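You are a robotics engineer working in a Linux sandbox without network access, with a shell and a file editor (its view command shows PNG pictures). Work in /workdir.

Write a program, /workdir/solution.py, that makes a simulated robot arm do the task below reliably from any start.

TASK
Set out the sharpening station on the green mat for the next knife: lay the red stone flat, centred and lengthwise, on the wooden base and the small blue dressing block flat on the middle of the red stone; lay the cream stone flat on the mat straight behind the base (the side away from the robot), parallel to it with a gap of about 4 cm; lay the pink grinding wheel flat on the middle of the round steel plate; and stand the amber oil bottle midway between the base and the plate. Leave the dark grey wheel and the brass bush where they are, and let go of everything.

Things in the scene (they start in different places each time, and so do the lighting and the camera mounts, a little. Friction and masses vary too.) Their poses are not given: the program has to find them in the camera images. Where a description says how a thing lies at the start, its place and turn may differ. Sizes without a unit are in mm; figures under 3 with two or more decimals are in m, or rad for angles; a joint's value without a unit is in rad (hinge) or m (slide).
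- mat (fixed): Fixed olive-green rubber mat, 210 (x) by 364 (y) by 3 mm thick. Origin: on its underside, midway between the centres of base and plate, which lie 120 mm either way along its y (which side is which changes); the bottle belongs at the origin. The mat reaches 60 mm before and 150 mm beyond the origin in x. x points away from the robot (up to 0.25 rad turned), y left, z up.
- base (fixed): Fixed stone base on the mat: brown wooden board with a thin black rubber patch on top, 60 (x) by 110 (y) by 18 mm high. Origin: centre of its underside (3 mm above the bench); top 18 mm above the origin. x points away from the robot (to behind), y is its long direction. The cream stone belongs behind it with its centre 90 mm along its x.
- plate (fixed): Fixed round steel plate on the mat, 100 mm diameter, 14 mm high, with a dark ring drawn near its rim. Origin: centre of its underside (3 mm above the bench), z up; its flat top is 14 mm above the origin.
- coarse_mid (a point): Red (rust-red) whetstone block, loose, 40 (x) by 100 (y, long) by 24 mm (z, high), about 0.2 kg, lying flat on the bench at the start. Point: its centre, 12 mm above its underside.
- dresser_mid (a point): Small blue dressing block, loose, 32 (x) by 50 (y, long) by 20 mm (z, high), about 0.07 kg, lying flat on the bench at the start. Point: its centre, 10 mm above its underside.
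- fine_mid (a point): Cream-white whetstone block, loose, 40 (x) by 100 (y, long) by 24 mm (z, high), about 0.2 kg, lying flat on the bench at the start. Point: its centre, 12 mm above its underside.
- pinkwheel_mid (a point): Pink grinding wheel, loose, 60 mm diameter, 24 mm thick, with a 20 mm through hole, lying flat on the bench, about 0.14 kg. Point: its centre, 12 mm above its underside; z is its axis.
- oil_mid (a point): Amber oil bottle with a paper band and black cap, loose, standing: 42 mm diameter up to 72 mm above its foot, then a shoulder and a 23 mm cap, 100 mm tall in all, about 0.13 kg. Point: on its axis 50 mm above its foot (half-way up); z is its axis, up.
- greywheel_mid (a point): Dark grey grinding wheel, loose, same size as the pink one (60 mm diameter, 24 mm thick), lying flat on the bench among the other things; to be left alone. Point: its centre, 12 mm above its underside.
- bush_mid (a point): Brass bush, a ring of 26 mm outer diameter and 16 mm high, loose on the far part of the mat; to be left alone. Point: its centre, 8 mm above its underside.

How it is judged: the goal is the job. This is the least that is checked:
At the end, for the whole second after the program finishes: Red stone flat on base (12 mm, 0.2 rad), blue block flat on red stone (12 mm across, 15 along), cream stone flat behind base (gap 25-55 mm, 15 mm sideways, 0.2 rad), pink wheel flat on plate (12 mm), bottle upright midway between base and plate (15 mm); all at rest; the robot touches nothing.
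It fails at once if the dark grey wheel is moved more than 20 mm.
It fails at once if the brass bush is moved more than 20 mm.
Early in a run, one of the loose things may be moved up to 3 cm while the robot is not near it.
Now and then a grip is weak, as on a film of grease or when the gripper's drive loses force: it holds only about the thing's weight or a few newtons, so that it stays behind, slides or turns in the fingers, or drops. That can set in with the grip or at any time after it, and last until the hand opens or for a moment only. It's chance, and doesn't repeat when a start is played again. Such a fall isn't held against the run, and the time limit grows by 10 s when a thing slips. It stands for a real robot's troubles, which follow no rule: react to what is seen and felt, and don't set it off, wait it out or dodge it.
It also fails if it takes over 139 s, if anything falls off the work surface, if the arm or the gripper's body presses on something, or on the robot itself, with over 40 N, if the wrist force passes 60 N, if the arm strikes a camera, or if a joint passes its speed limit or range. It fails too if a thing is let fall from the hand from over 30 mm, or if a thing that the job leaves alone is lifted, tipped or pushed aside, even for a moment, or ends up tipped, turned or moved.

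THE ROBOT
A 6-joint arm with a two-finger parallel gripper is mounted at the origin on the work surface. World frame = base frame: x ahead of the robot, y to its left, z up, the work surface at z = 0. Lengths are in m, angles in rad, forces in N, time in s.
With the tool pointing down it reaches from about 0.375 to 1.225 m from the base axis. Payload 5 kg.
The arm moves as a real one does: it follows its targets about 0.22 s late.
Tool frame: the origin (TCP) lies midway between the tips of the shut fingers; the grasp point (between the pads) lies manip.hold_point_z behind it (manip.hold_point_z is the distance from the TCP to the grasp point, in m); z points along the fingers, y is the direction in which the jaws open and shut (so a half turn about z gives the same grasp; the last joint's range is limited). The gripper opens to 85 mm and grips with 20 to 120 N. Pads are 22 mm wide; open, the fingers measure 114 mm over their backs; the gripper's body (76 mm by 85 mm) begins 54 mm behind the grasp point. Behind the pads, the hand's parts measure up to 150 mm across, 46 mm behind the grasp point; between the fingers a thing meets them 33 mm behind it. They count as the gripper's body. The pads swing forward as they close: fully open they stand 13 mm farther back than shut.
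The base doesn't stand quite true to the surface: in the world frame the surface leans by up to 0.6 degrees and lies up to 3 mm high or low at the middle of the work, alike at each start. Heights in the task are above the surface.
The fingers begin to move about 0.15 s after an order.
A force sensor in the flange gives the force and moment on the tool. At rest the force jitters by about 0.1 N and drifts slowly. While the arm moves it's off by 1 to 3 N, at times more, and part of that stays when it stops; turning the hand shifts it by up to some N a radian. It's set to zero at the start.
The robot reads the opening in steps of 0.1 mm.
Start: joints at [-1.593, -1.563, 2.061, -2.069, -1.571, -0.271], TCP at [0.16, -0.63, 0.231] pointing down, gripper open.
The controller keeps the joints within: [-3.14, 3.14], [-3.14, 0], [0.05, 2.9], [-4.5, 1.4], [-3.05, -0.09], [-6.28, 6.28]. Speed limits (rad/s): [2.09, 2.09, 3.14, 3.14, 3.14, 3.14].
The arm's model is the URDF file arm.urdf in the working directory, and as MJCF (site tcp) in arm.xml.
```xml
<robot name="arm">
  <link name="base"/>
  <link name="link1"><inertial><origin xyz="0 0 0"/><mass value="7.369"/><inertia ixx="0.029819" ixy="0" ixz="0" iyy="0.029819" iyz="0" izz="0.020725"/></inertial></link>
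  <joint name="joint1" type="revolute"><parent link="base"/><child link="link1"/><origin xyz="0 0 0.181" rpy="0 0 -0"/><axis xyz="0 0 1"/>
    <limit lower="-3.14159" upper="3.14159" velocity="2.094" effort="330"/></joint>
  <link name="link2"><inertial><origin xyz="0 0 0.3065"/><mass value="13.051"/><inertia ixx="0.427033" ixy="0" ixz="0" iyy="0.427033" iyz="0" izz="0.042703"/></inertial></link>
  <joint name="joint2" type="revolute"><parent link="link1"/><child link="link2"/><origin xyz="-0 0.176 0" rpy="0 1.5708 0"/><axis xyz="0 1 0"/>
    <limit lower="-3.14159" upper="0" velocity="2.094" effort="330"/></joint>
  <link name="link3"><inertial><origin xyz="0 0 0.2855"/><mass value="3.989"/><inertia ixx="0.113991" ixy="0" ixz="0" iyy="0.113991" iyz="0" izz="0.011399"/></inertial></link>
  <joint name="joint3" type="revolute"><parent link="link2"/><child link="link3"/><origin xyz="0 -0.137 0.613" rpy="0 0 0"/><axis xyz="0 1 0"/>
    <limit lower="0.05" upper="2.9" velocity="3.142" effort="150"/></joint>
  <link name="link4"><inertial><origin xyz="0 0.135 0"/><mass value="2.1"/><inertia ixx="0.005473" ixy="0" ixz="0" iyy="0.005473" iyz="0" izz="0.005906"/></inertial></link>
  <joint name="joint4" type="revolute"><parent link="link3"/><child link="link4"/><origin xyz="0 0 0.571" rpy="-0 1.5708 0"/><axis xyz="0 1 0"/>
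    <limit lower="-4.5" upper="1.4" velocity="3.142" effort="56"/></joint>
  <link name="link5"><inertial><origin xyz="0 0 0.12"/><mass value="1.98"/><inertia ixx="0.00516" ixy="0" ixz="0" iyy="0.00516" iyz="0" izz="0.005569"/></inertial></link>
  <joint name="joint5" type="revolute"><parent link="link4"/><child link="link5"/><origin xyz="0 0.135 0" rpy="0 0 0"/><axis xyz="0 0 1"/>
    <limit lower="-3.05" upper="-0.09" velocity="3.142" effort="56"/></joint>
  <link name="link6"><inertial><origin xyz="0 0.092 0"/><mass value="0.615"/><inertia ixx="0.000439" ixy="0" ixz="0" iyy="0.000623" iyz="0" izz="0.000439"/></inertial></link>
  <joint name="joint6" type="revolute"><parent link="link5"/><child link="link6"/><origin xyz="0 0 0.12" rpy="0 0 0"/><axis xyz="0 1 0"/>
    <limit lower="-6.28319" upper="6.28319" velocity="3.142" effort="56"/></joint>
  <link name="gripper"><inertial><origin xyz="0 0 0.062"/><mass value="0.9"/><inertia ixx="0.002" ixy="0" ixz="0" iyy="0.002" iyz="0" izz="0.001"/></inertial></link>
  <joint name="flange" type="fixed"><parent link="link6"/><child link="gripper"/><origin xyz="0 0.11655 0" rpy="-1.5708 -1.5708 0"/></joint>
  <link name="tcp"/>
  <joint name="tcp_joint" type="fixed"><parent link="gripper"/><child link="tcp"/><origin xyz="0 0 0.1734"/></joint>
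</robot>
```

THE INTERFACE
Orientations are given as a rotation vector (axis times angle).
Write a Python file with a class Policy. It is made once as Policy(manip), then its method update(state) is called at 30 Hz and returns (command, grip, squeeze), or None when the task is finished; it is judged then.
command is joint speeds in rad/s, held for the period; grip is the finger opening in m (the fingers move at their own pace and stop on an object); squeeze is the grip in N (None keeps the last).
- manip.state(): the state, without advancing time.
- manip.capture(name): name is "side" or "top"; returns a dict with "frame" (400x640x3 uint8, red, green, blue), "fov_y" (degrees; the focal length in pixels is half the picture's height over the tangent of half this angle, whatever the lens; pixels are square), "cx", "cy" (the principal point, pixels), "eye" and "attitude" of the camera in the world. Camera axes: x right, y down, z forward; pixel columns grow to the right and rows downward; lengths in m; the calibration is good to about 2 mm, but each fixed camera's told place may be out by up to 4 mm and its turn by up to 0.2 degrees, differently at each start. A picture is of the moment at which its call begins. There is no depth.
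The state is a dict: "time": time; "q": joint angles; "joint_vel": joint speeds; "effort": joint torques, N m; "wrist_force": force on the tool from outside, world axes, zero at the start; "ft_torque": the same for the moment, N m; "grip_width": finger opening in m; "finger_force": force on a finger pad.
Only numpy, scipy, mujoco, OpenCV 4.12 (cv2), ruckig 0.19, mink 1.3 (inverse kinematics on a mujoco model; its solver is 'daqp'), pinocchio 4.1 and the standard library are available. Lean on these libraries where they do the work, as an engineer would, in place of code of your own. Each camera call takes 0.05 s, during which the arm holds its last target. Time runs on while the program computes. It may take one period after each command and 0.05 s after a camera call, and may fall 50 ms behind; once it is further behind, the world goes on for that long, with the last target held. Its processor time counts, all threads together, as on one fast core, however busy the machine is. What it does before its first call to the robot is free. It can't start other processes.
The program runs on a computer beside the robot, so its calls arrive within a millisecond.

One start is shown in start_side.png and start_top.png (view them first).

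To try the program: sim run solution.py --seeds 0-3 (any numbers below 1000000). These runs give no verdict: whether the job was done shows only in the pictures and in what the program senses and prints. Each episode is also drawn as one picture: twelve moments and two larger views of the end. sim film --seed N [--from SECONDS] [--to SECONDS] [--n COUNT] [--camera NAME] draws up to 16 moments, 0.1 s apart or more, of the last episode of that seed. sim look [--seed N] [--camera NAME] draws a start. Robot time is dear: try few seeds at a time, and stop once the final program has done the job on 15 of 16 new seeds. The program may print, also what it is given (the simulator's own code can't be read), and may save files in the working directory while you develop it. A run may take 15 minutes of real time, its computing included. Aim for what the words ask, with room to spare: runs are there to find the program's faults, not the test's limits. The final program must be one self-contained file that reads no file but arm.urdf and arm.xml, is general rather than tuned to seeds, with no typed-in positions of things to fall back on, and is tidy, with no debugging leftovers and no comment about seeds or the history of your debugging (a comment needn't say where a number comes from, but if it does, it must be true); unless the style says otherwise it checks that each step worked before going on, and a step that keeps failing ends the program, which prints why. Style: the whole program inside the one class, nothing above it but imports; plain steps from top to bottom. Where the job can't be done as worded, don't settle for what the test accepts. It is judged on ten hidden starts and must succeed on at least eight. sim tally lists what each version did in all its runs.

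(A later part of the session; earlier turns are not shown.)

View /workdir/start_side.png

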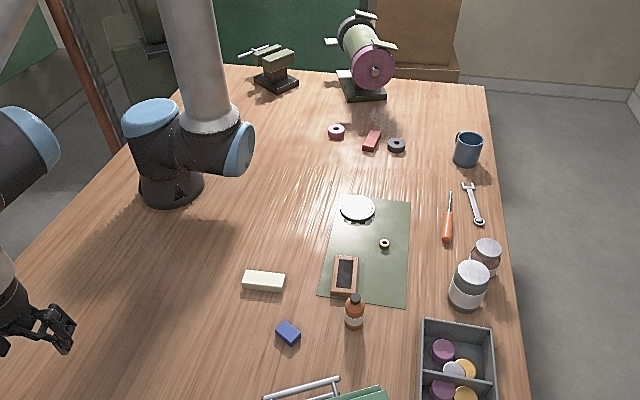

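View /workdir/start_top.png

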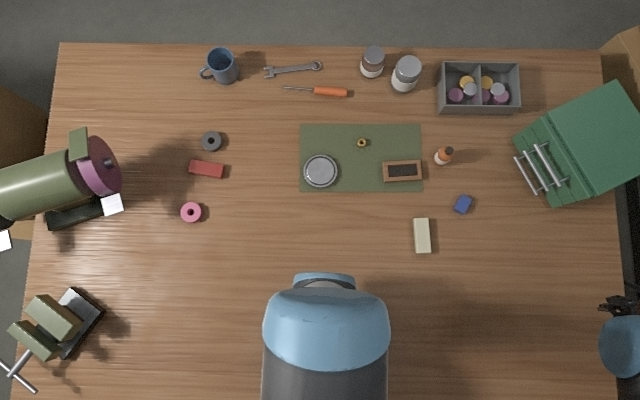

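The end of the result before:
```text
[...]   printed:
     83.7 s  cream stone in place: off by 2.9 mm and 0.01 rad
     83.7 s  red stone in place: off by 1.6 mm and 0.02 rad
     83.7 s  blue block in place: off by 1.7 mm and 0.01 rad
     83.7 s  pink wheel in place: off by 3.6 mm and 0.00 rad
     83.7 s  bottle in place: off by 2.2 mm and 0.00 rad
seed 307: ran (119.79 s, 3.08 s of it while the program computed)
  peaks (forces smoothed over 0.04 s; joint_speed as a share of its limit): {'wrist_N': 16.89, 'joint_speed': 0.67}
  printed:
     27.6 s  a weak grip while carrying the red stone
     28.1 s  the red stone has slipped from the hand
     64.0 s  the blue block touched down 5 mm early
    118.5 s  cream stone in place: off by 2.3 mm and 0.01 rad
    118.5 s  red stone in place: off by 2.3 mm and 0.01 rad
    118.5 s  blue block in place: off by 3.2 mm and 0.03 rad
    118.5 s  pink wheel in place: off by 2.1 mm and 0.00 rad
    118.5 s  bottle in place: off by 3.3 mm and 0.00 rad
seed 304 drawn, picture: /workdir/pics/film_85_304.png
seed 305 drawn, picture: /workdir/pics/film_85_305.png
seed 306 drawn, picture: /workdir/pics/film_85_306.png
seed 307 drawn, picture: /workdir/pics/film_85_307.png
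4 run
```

```bash
cd /workdir; sim run solution.py --seeds 308-311; sim run solution.py --seeds 312-315; python - <<'E'
import cv2,glob,numpy as np
ims=[]
for s in range(300,316):
    im=cv2.imread(glob.glob(f'pics/film_*_{s}.png')[0]);h=im.shape[0]
    a=im[675:,:600][70:330,130:480];b=im[675:,600:][130:390,220:470]
    x=np.hstack([a,b]);cv2.putText(x,str(s),(5,20),0,.7,(0,255,255),2);ims.append(x)
for k in (0,1): cv2.imwrite(f'pics/end{k}.png',cv2.resize(np.vstack([np.hstack(ims[8*k+j:8*k+j+2]) for j in range(0,8,2)]),None,fx=1.6,fy=1.6,interpolation=2))
E
```

View /workdir/pics/end0.png

View /workdir/pics/end1.png

```text
seed 308: ran (89.26 s, 3.31 s of it while the program computed)
  peaks (forces smoothed over 0.04 s; joint_speed as a share of its limit): {'wrist_N': 21.51, 'joint_speed': 0.69}
  printed:
     88.0 s  cream stone in place: off by 3.1 mm and 0.03 rad
     88.0 s  red stone in place: off by 2.2 mm and 0.00 rad
     88.0 s  blue block in place: off by 0.4 mm and 0.04 rad
     88.0 s  pink wheel in place: off by 0.8 mm and 0.00 rad
     88.0 s  bottle in place: off by 0.6 mm and 0.00 rad
seed 309: ran (108.94 s, 3.46 s of it while the program computed)
  peaks (forces smoothed over 0.04 s; joint_speed as a share of its limit): {'wrist_N': 24.0, 'joint_speed': 0.69}
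  printed:
    107.6 s  cream stone in place: off by 0.4 mm and 0.00 rad
    107.6 s  red stone in place: off by 2.2 mm and 0.01 rad
    107.6 s  blue block in place: off by 1.8 mm and 0.03 rad
    107.6 s  pink wheel in place: off by 0.8 mm and 0.00 rad
    107.6 s  bottle in place: off by 0.6 mm and 0.00 rad
seed 310: ran (99.82 s, 2.33 s of it while the program computed)
  peaks (forces smoothed over 0.04 s; joint_speed as a share of its limit): {'wrist_N': 16.9, 'joint_speed': 0.65}
  printed:
     57.4 s  a slip while carrying the red stone
     57.7 s  the red stone has slipped from the hand
     98.5 s  cream stone in place: off by 1.3 mm and 0.00 rad
     98.5 s  red stone in place: off by 2.7 mm and 0.01 rad
     98.5 s  blue block in place: off by 3.2 mm and 0.03 rad
     98.5 s  pink wheel in place: off by 2.8 mm and 0.00 rad
     98.5 s  bottle in place: off by 2.0 mm and 0.00 rad
seed 311: ran (83.45 s, 2.77 s of it while the program computed)
  peaks (forces smoothed over 0.04 s; joint_speed as a share of its limit): {'wrist_N': 22.62, 'joint_speed': 0.67}
  printed:
     82.2 s  cream stone in place: off by 2.7 mm and 0.01 rad
     82.2 s  red stone in place: off by 1.1 mm and 0.01 rad
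     82.2 s  blue block in place: off by 1.7 mm and 0.04 rad
     82.2 s  pink wheel in place: off by 1.6 mm and 0.00 rad
     82.2 s  bottle in place: off by 1.4 mm and 0.00 rad
seed 308 drawn, picture: /workdir/pics/film_89_308.png
seed 309 drawn, picture: /workdir/pics/film_89_309.png
seed 310 drawn, picture: /workdir/pics/film_89_310.png
seed 311 drawn, picture: /workdir/pics/film_89_311.png
4 run
seed 312: ran (104.54 s, 3.09 s of it while the program computed)
  peaks (forces smoothed over 0.04 s; joint_speed as a share of its limit): {'wrist_N': 21.77, 'joint_speed': 0.67}
  printed:
    103.2 s  cream stone in place: off by 1.0 mm and 0.00 rad
    103.2 s  red stone in place: off by 0.9 mm and 0.01 rad
    103.2 s  blue block in place: off by 4.9 mm and 0.02 rad
    103.2 s  pink wheel in place: off by 2.2 mm and 0.00 rad
    103.2 s  bottle in place: off by 0.6 mm and 0.00 rad
seed 313: ran (86.01 s, 2.66 s of it while the program computed)
  peaks (forces smoothed over 0.04 s; joint_speed as a share of its limit): {'wrist_N': 19.42, 'joint_speed': 0.69}
  printed:
     84.7 s  cream stone in place: off by 2.8 mm and 0.01 rad
     84.7 s  red stone in place: off by 2.0 mm and 0.00 rad
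     84.7 s  blue block in place: off by 2.1 mm and 0.04 rad
     84.7 s  pink wheel in place: off by 1.8 mm and 0.00 rad
     84.7 s  bottle in place: off by 2.8 mm and 0.00 rad
seed 314: ran (101.82 s, 3.17 s of it while the program computed)
  peaks (forces smoothed over 0.04 s; joint_speed as a share of its limit): {'wrist_N': 24.24, 'joint_speed': 0.69}
  printed:
    100.5 s  cream stone in place: off by 0.1 mm and 0.00 rad
    100.5 s  red stone in place: off by 0.9 mm and 0.00 rad
    100.5 s  blue block in place: off by 0.4 mm and 0.02 rad
    100.5 s  pink wheel in place: off by 1.5 mm and 0.00 rad
    100.5 s  bottle in place: off by 0.5 mm and 0.00 rad
seed 315: ran (101.74 s, 2.42 s of it while the program computed)
  peaks (forces smoothed over 0.04 s; joint_speed as a share of its limit): {'wrist_N': 19.78, 'joint_speed': 0.67}
  printed:
      7.5 s  the grip on the cream stone is weak
     42.3 s  the grip on the pink wheel is weak
    100.4 s  cream stone in place: off by 1.7 mm and 0.01 rad
    100.4 s  red stone in place: off by 5.7 mm and 0.01 rad
    100.4 s  blue block in place: off by 2.5 mm and 0.00 rad
    100.4 s  pink wheel in place: off by 0.9 mm and 0.00 rad
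    100.4 s  bottle in place: off by 0.8 mm and 0.00 rad
seed 312 drawn, picture: /workdir/pics/film_93_312.png
seed 313 drawn, picture: /workdir/pics/film_93_313.png
seed 314 drawn, picture: /workdir/pics/film_93_314.png
seed 315 drawn, picture: /workdir/pics/film_93_315.png
4 run
```

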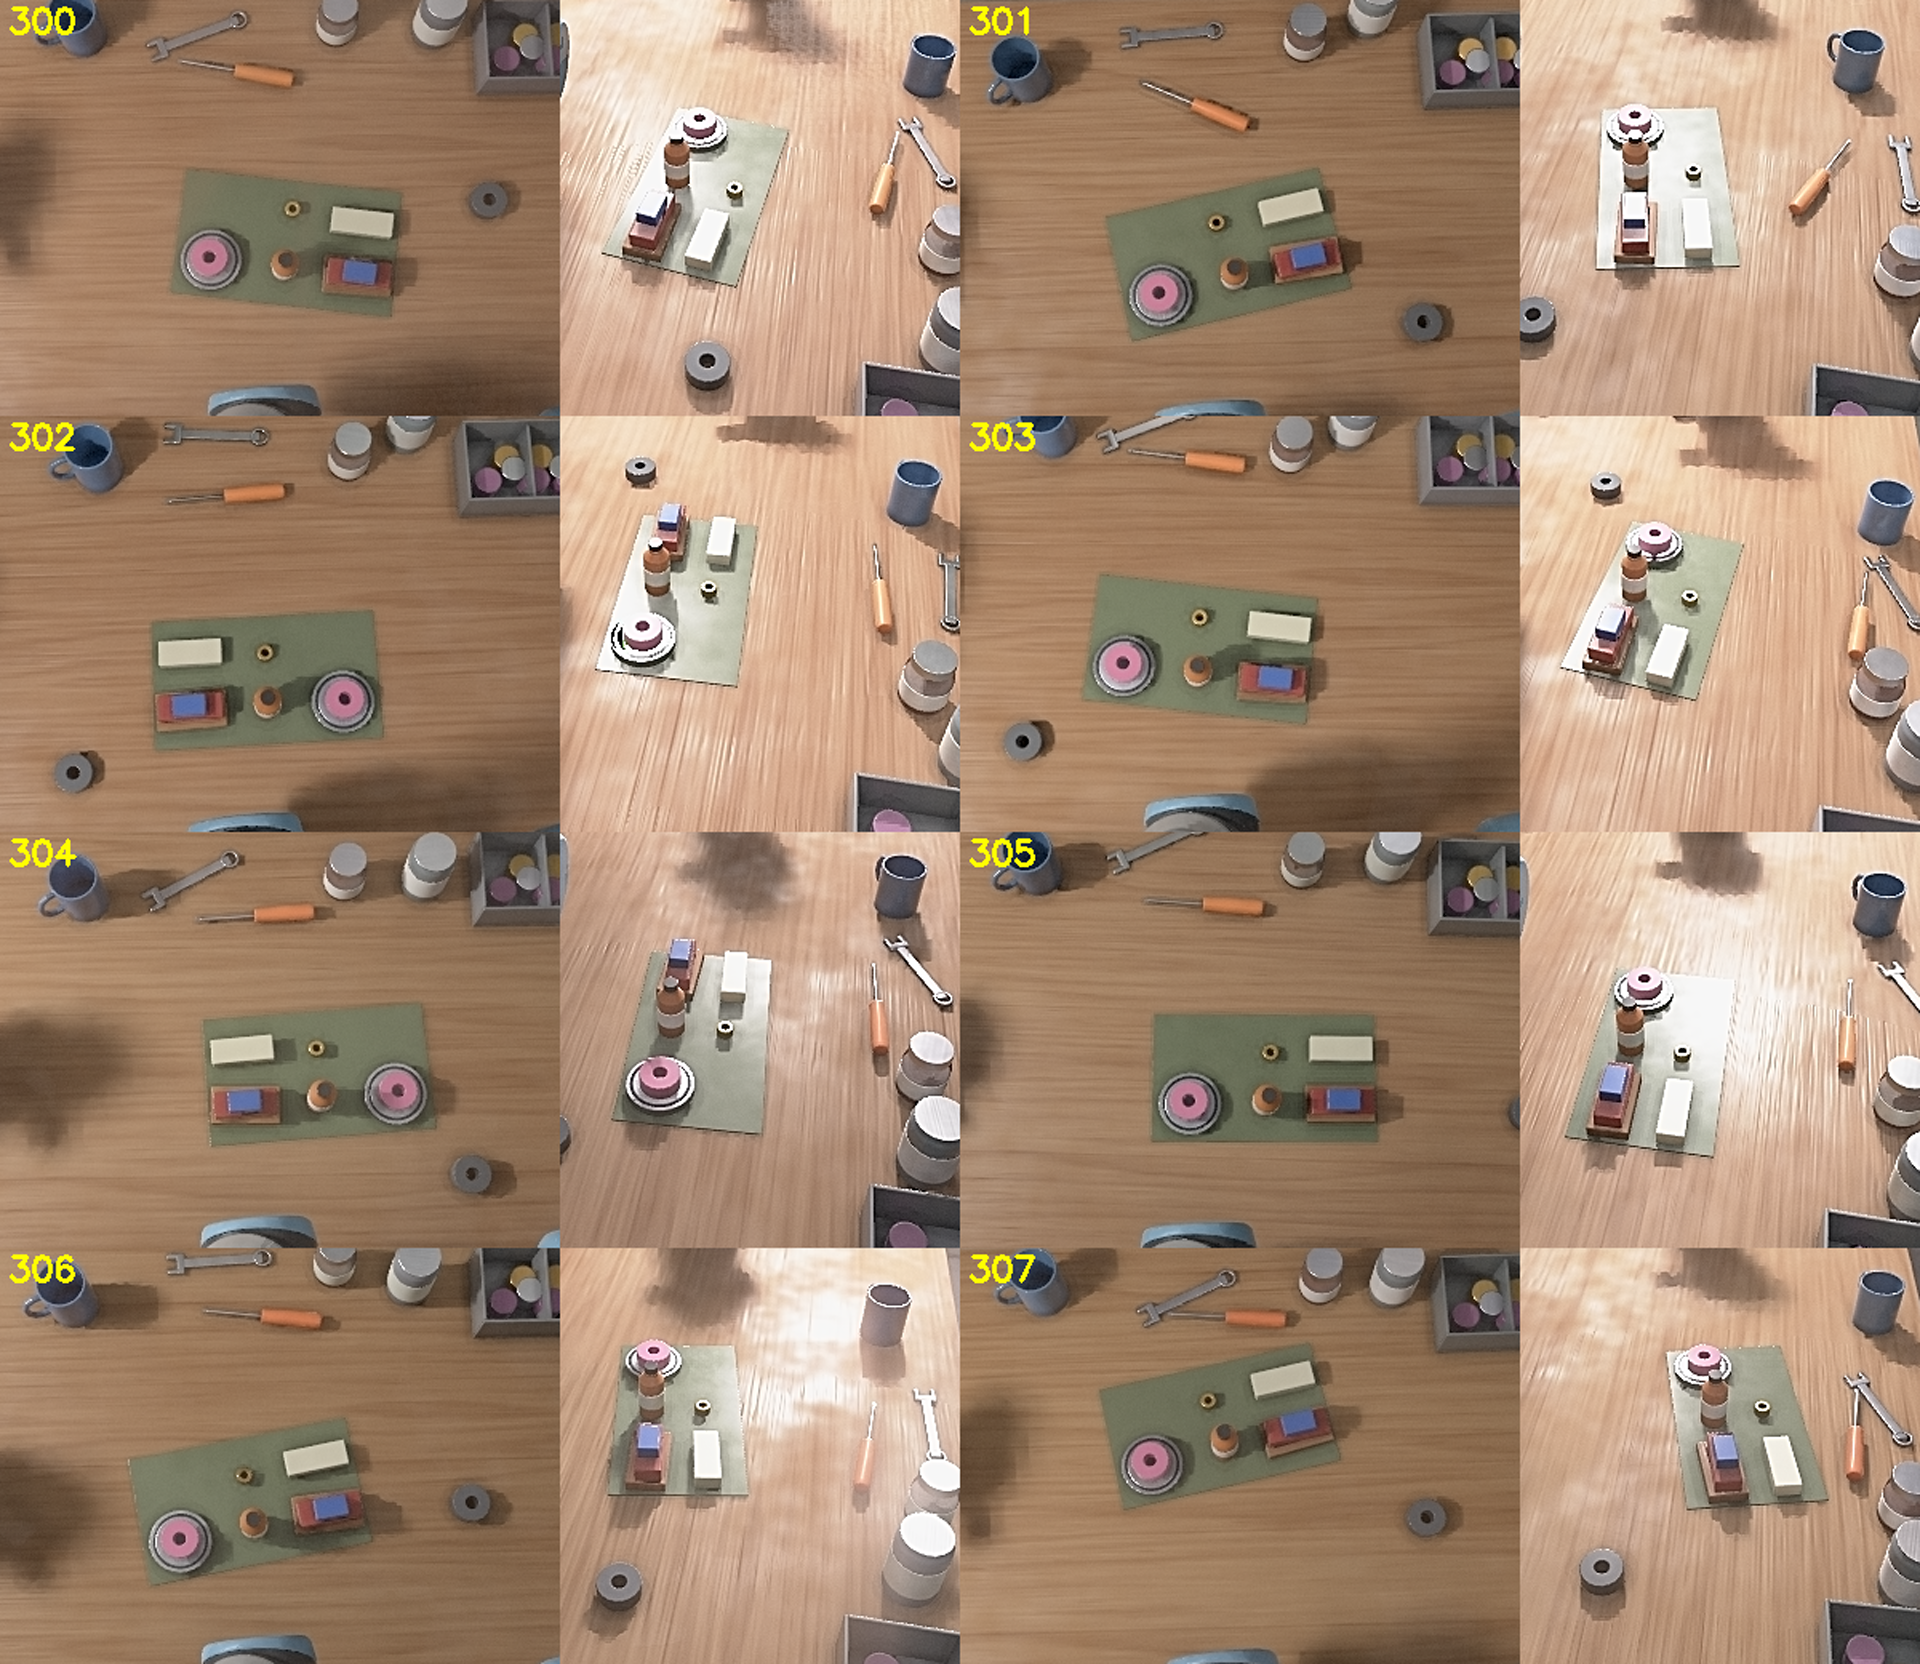

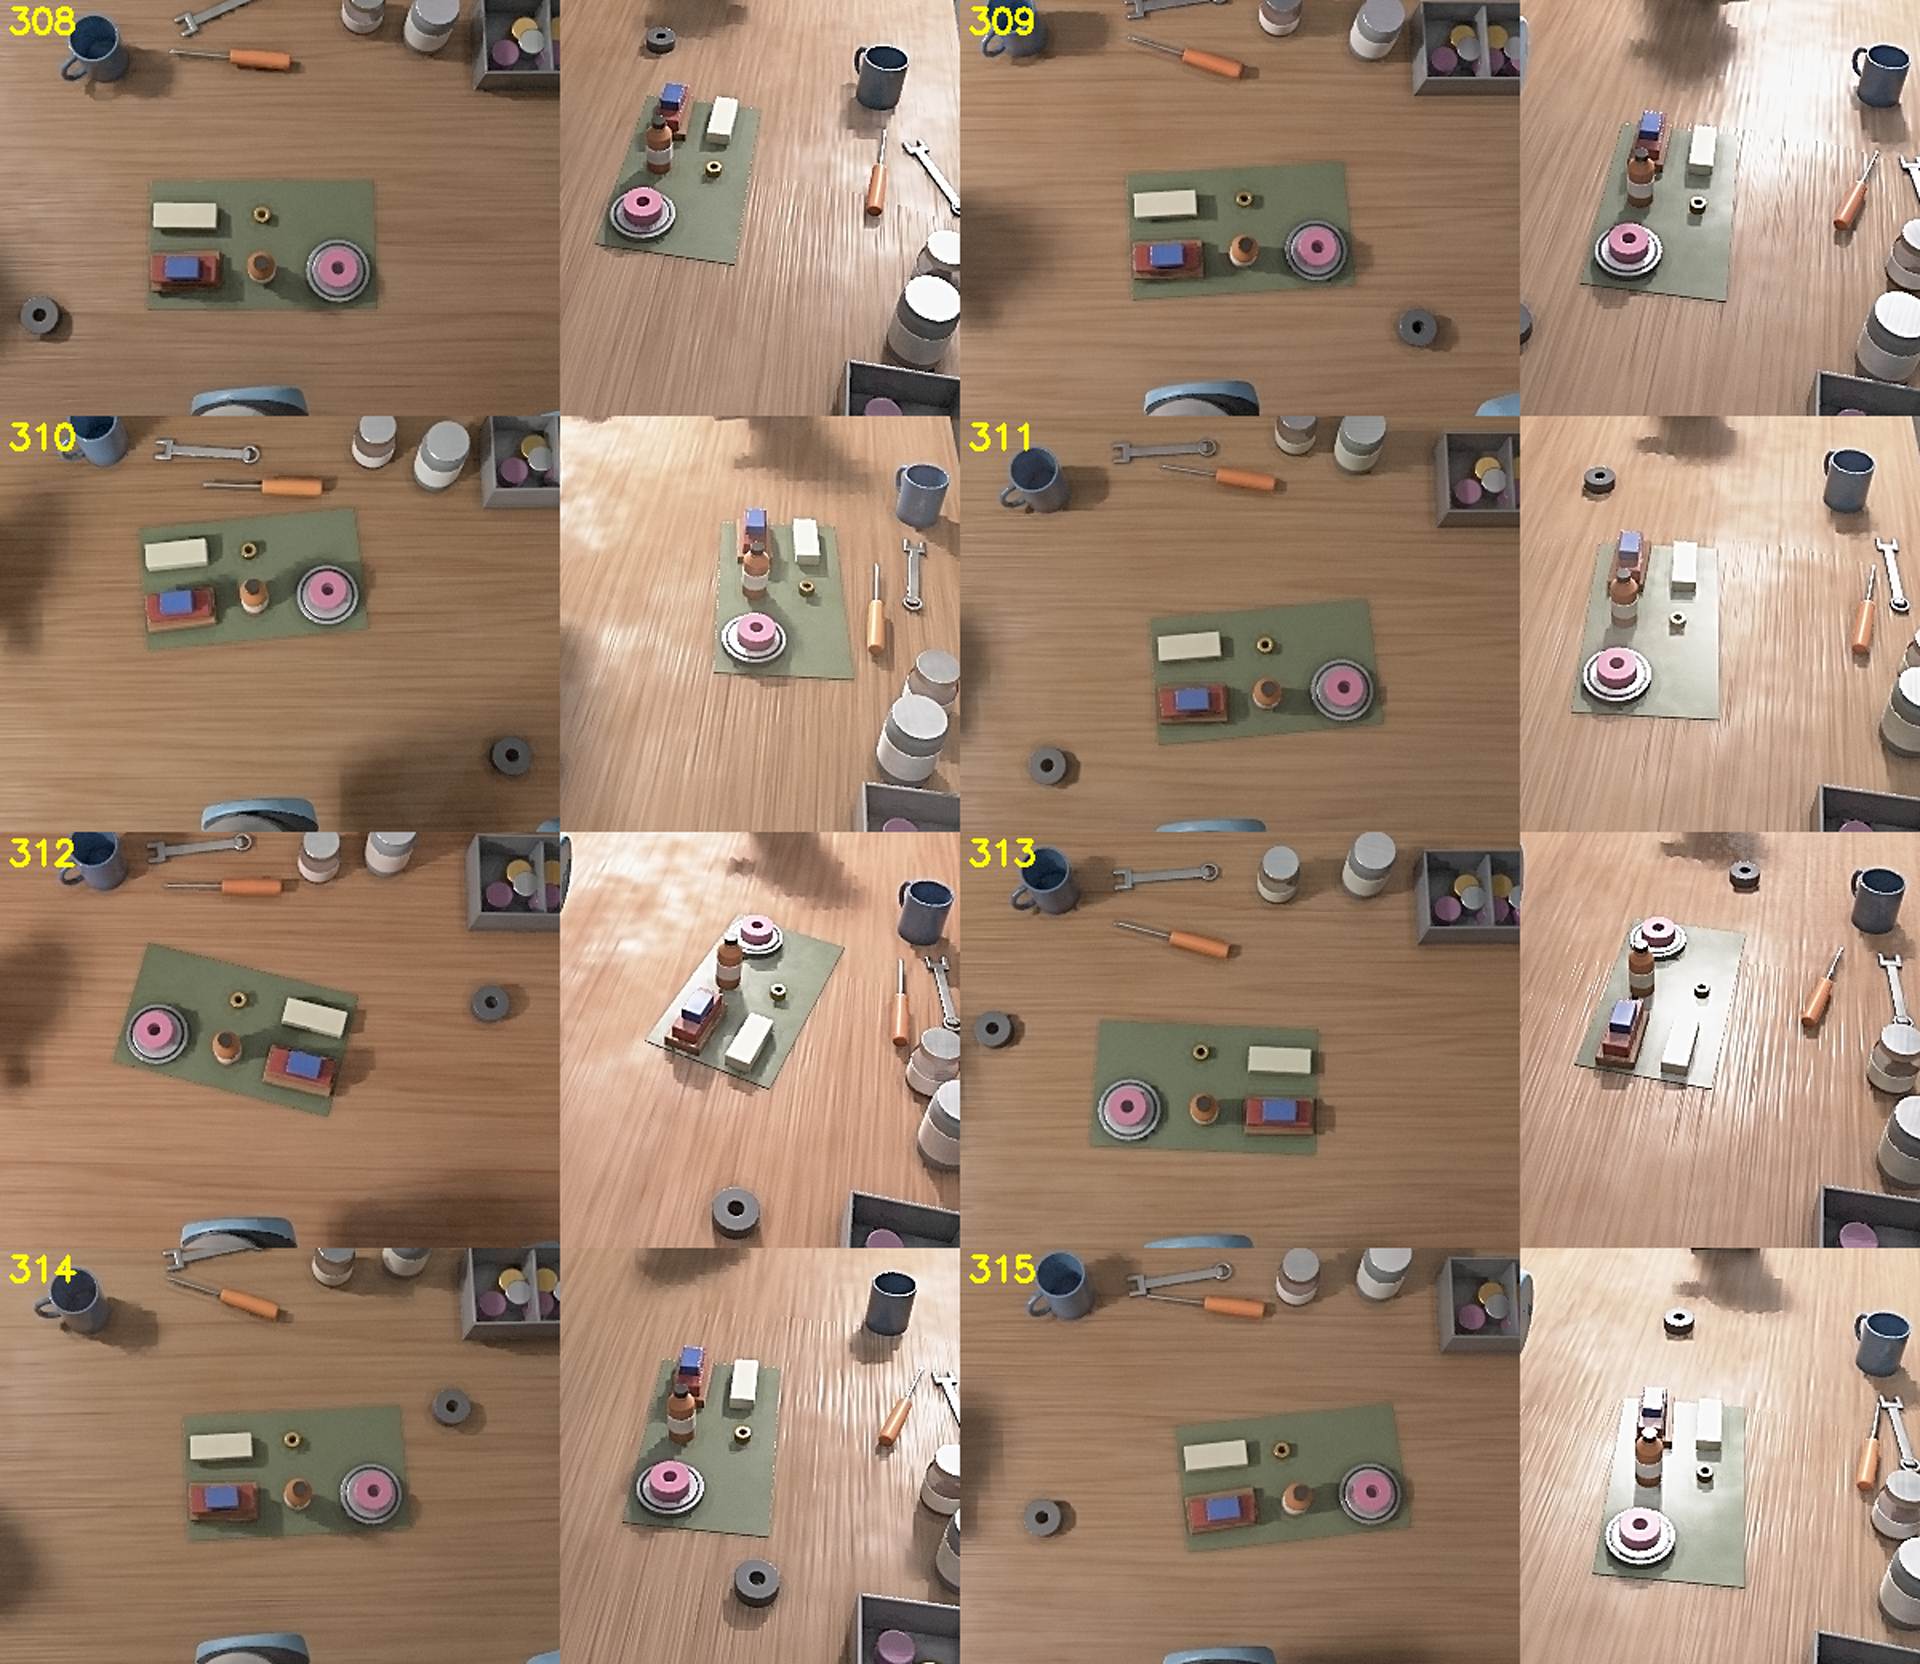

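```bash
cd /workdir; sim film --seed 307 --from 0 --to 119 --n 2 --camera top; sim film --seed 310 --from 0 --to 99 --n 2 --camera top; python - <<'E'
import cv2,glob,numpy as np
o=[]
for s in (307,310):
    im=cv2.imread(sorted(glob.glob(f'pics/part_*_{s}.png'))[-1]);w=im.shape[1]//2;a,b=im[:,:w],im[:,w:2*w]
    o.append(np.hstack([a,b,np.clip(cv2.absdiff(a,b).astype(int)*3,0,255).astype('u1')]))
cv2.imwrite('pics/z.png',np.vstack(o))
E
sim tally solution.py; grep -n -i "seed\|debug\|pickle\|open(" solution.py; wc -l solution.py
```

View /workdir/pics/z.png

```text
picture: /workdir/pics/part_3_307.png
picture: /workdir/pics/part_4_310.png
versions 1-2: 58 runs
version 3, dev/touch.py: 1 runs, on seeds 3; peak wrist force 63 N, highest fall 0 mm, largest shift of a thing to be left alone 0 mm
version 4, dev/touch.py: 1 runs, on seeds 3; peak wrist force 41 N, highest fall 0 mm, largest shift of a thing to be left alone 0 mm
version 5, dev/logged.py: 1 runs, on seeds 0; peak wrist force 59 N, highest fall 0 mm, largest shift of a thing to be left alone 0 mm
version 6, dev/logged.py: 2 runs, on seeds 0,13; peak wrist force 22 N, highest fall 0 mm, largest shift of a thing to be left alone 0 mm
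version 7, dev/logged.py: 4 runs, on seeds 4-5,8-9; peak wrist force 25 N, highest fall 12 mm, largest shift of a thing to be left alone 0 mm
version 8, dev/logged.py: 2 runs, on seeds 5,8; peak wrist force 18 N, highest fall 0 mm, largest shift of a thing to be left alone 0 mm
version 9, dev/logged.py: 1 runs, on seeds 10; peak wrist force 16 N, highest fall 2 mm, largest shift of a thing to be left alone 0 mm
version 10, dev/logged.py: 1 runs, on seeds 10; peak wrist force 14 N, highest fall 3 mm, largest shift of a thing to be left alone 0 mm
version 11, dev/logged.py: 1 runs, on seeds 10; peak wrist force 14 N, highest fall 3 mm, largest shift of a thing to be left alone 0 mm
version 12, dev/logged.py: 1 runs, on seeds 10; peak wrist force 16 N, highest fall 2 mm, largest shift of a thing to be left alone 0 mm
version 13, solution.py: 4 runs, on seeds 200-203; peak wrist force 26 N, highest fall 0 mm, largest shift of a thing to be left alone 0 mm
version 14, solution.py as it stands: 16 runs, on seeds 300-315; peak wrist force 24 N, highest fall 10 mm, largest shift of a thing to be left alone 0 mm
873 solution.py
```

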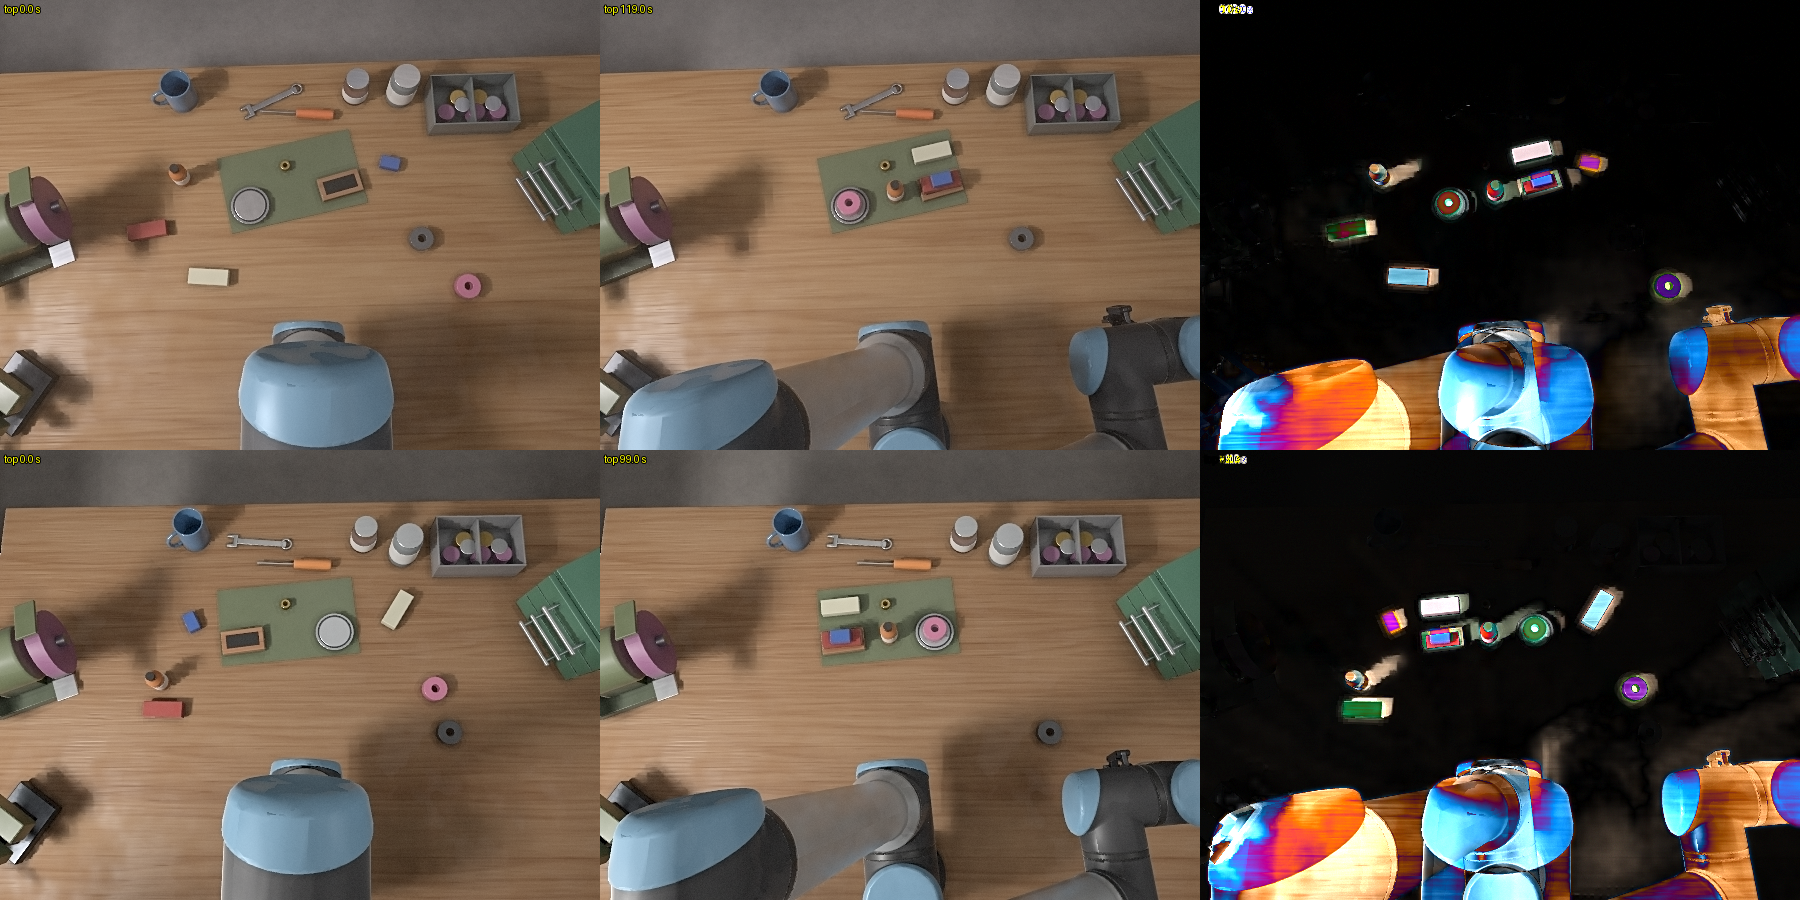

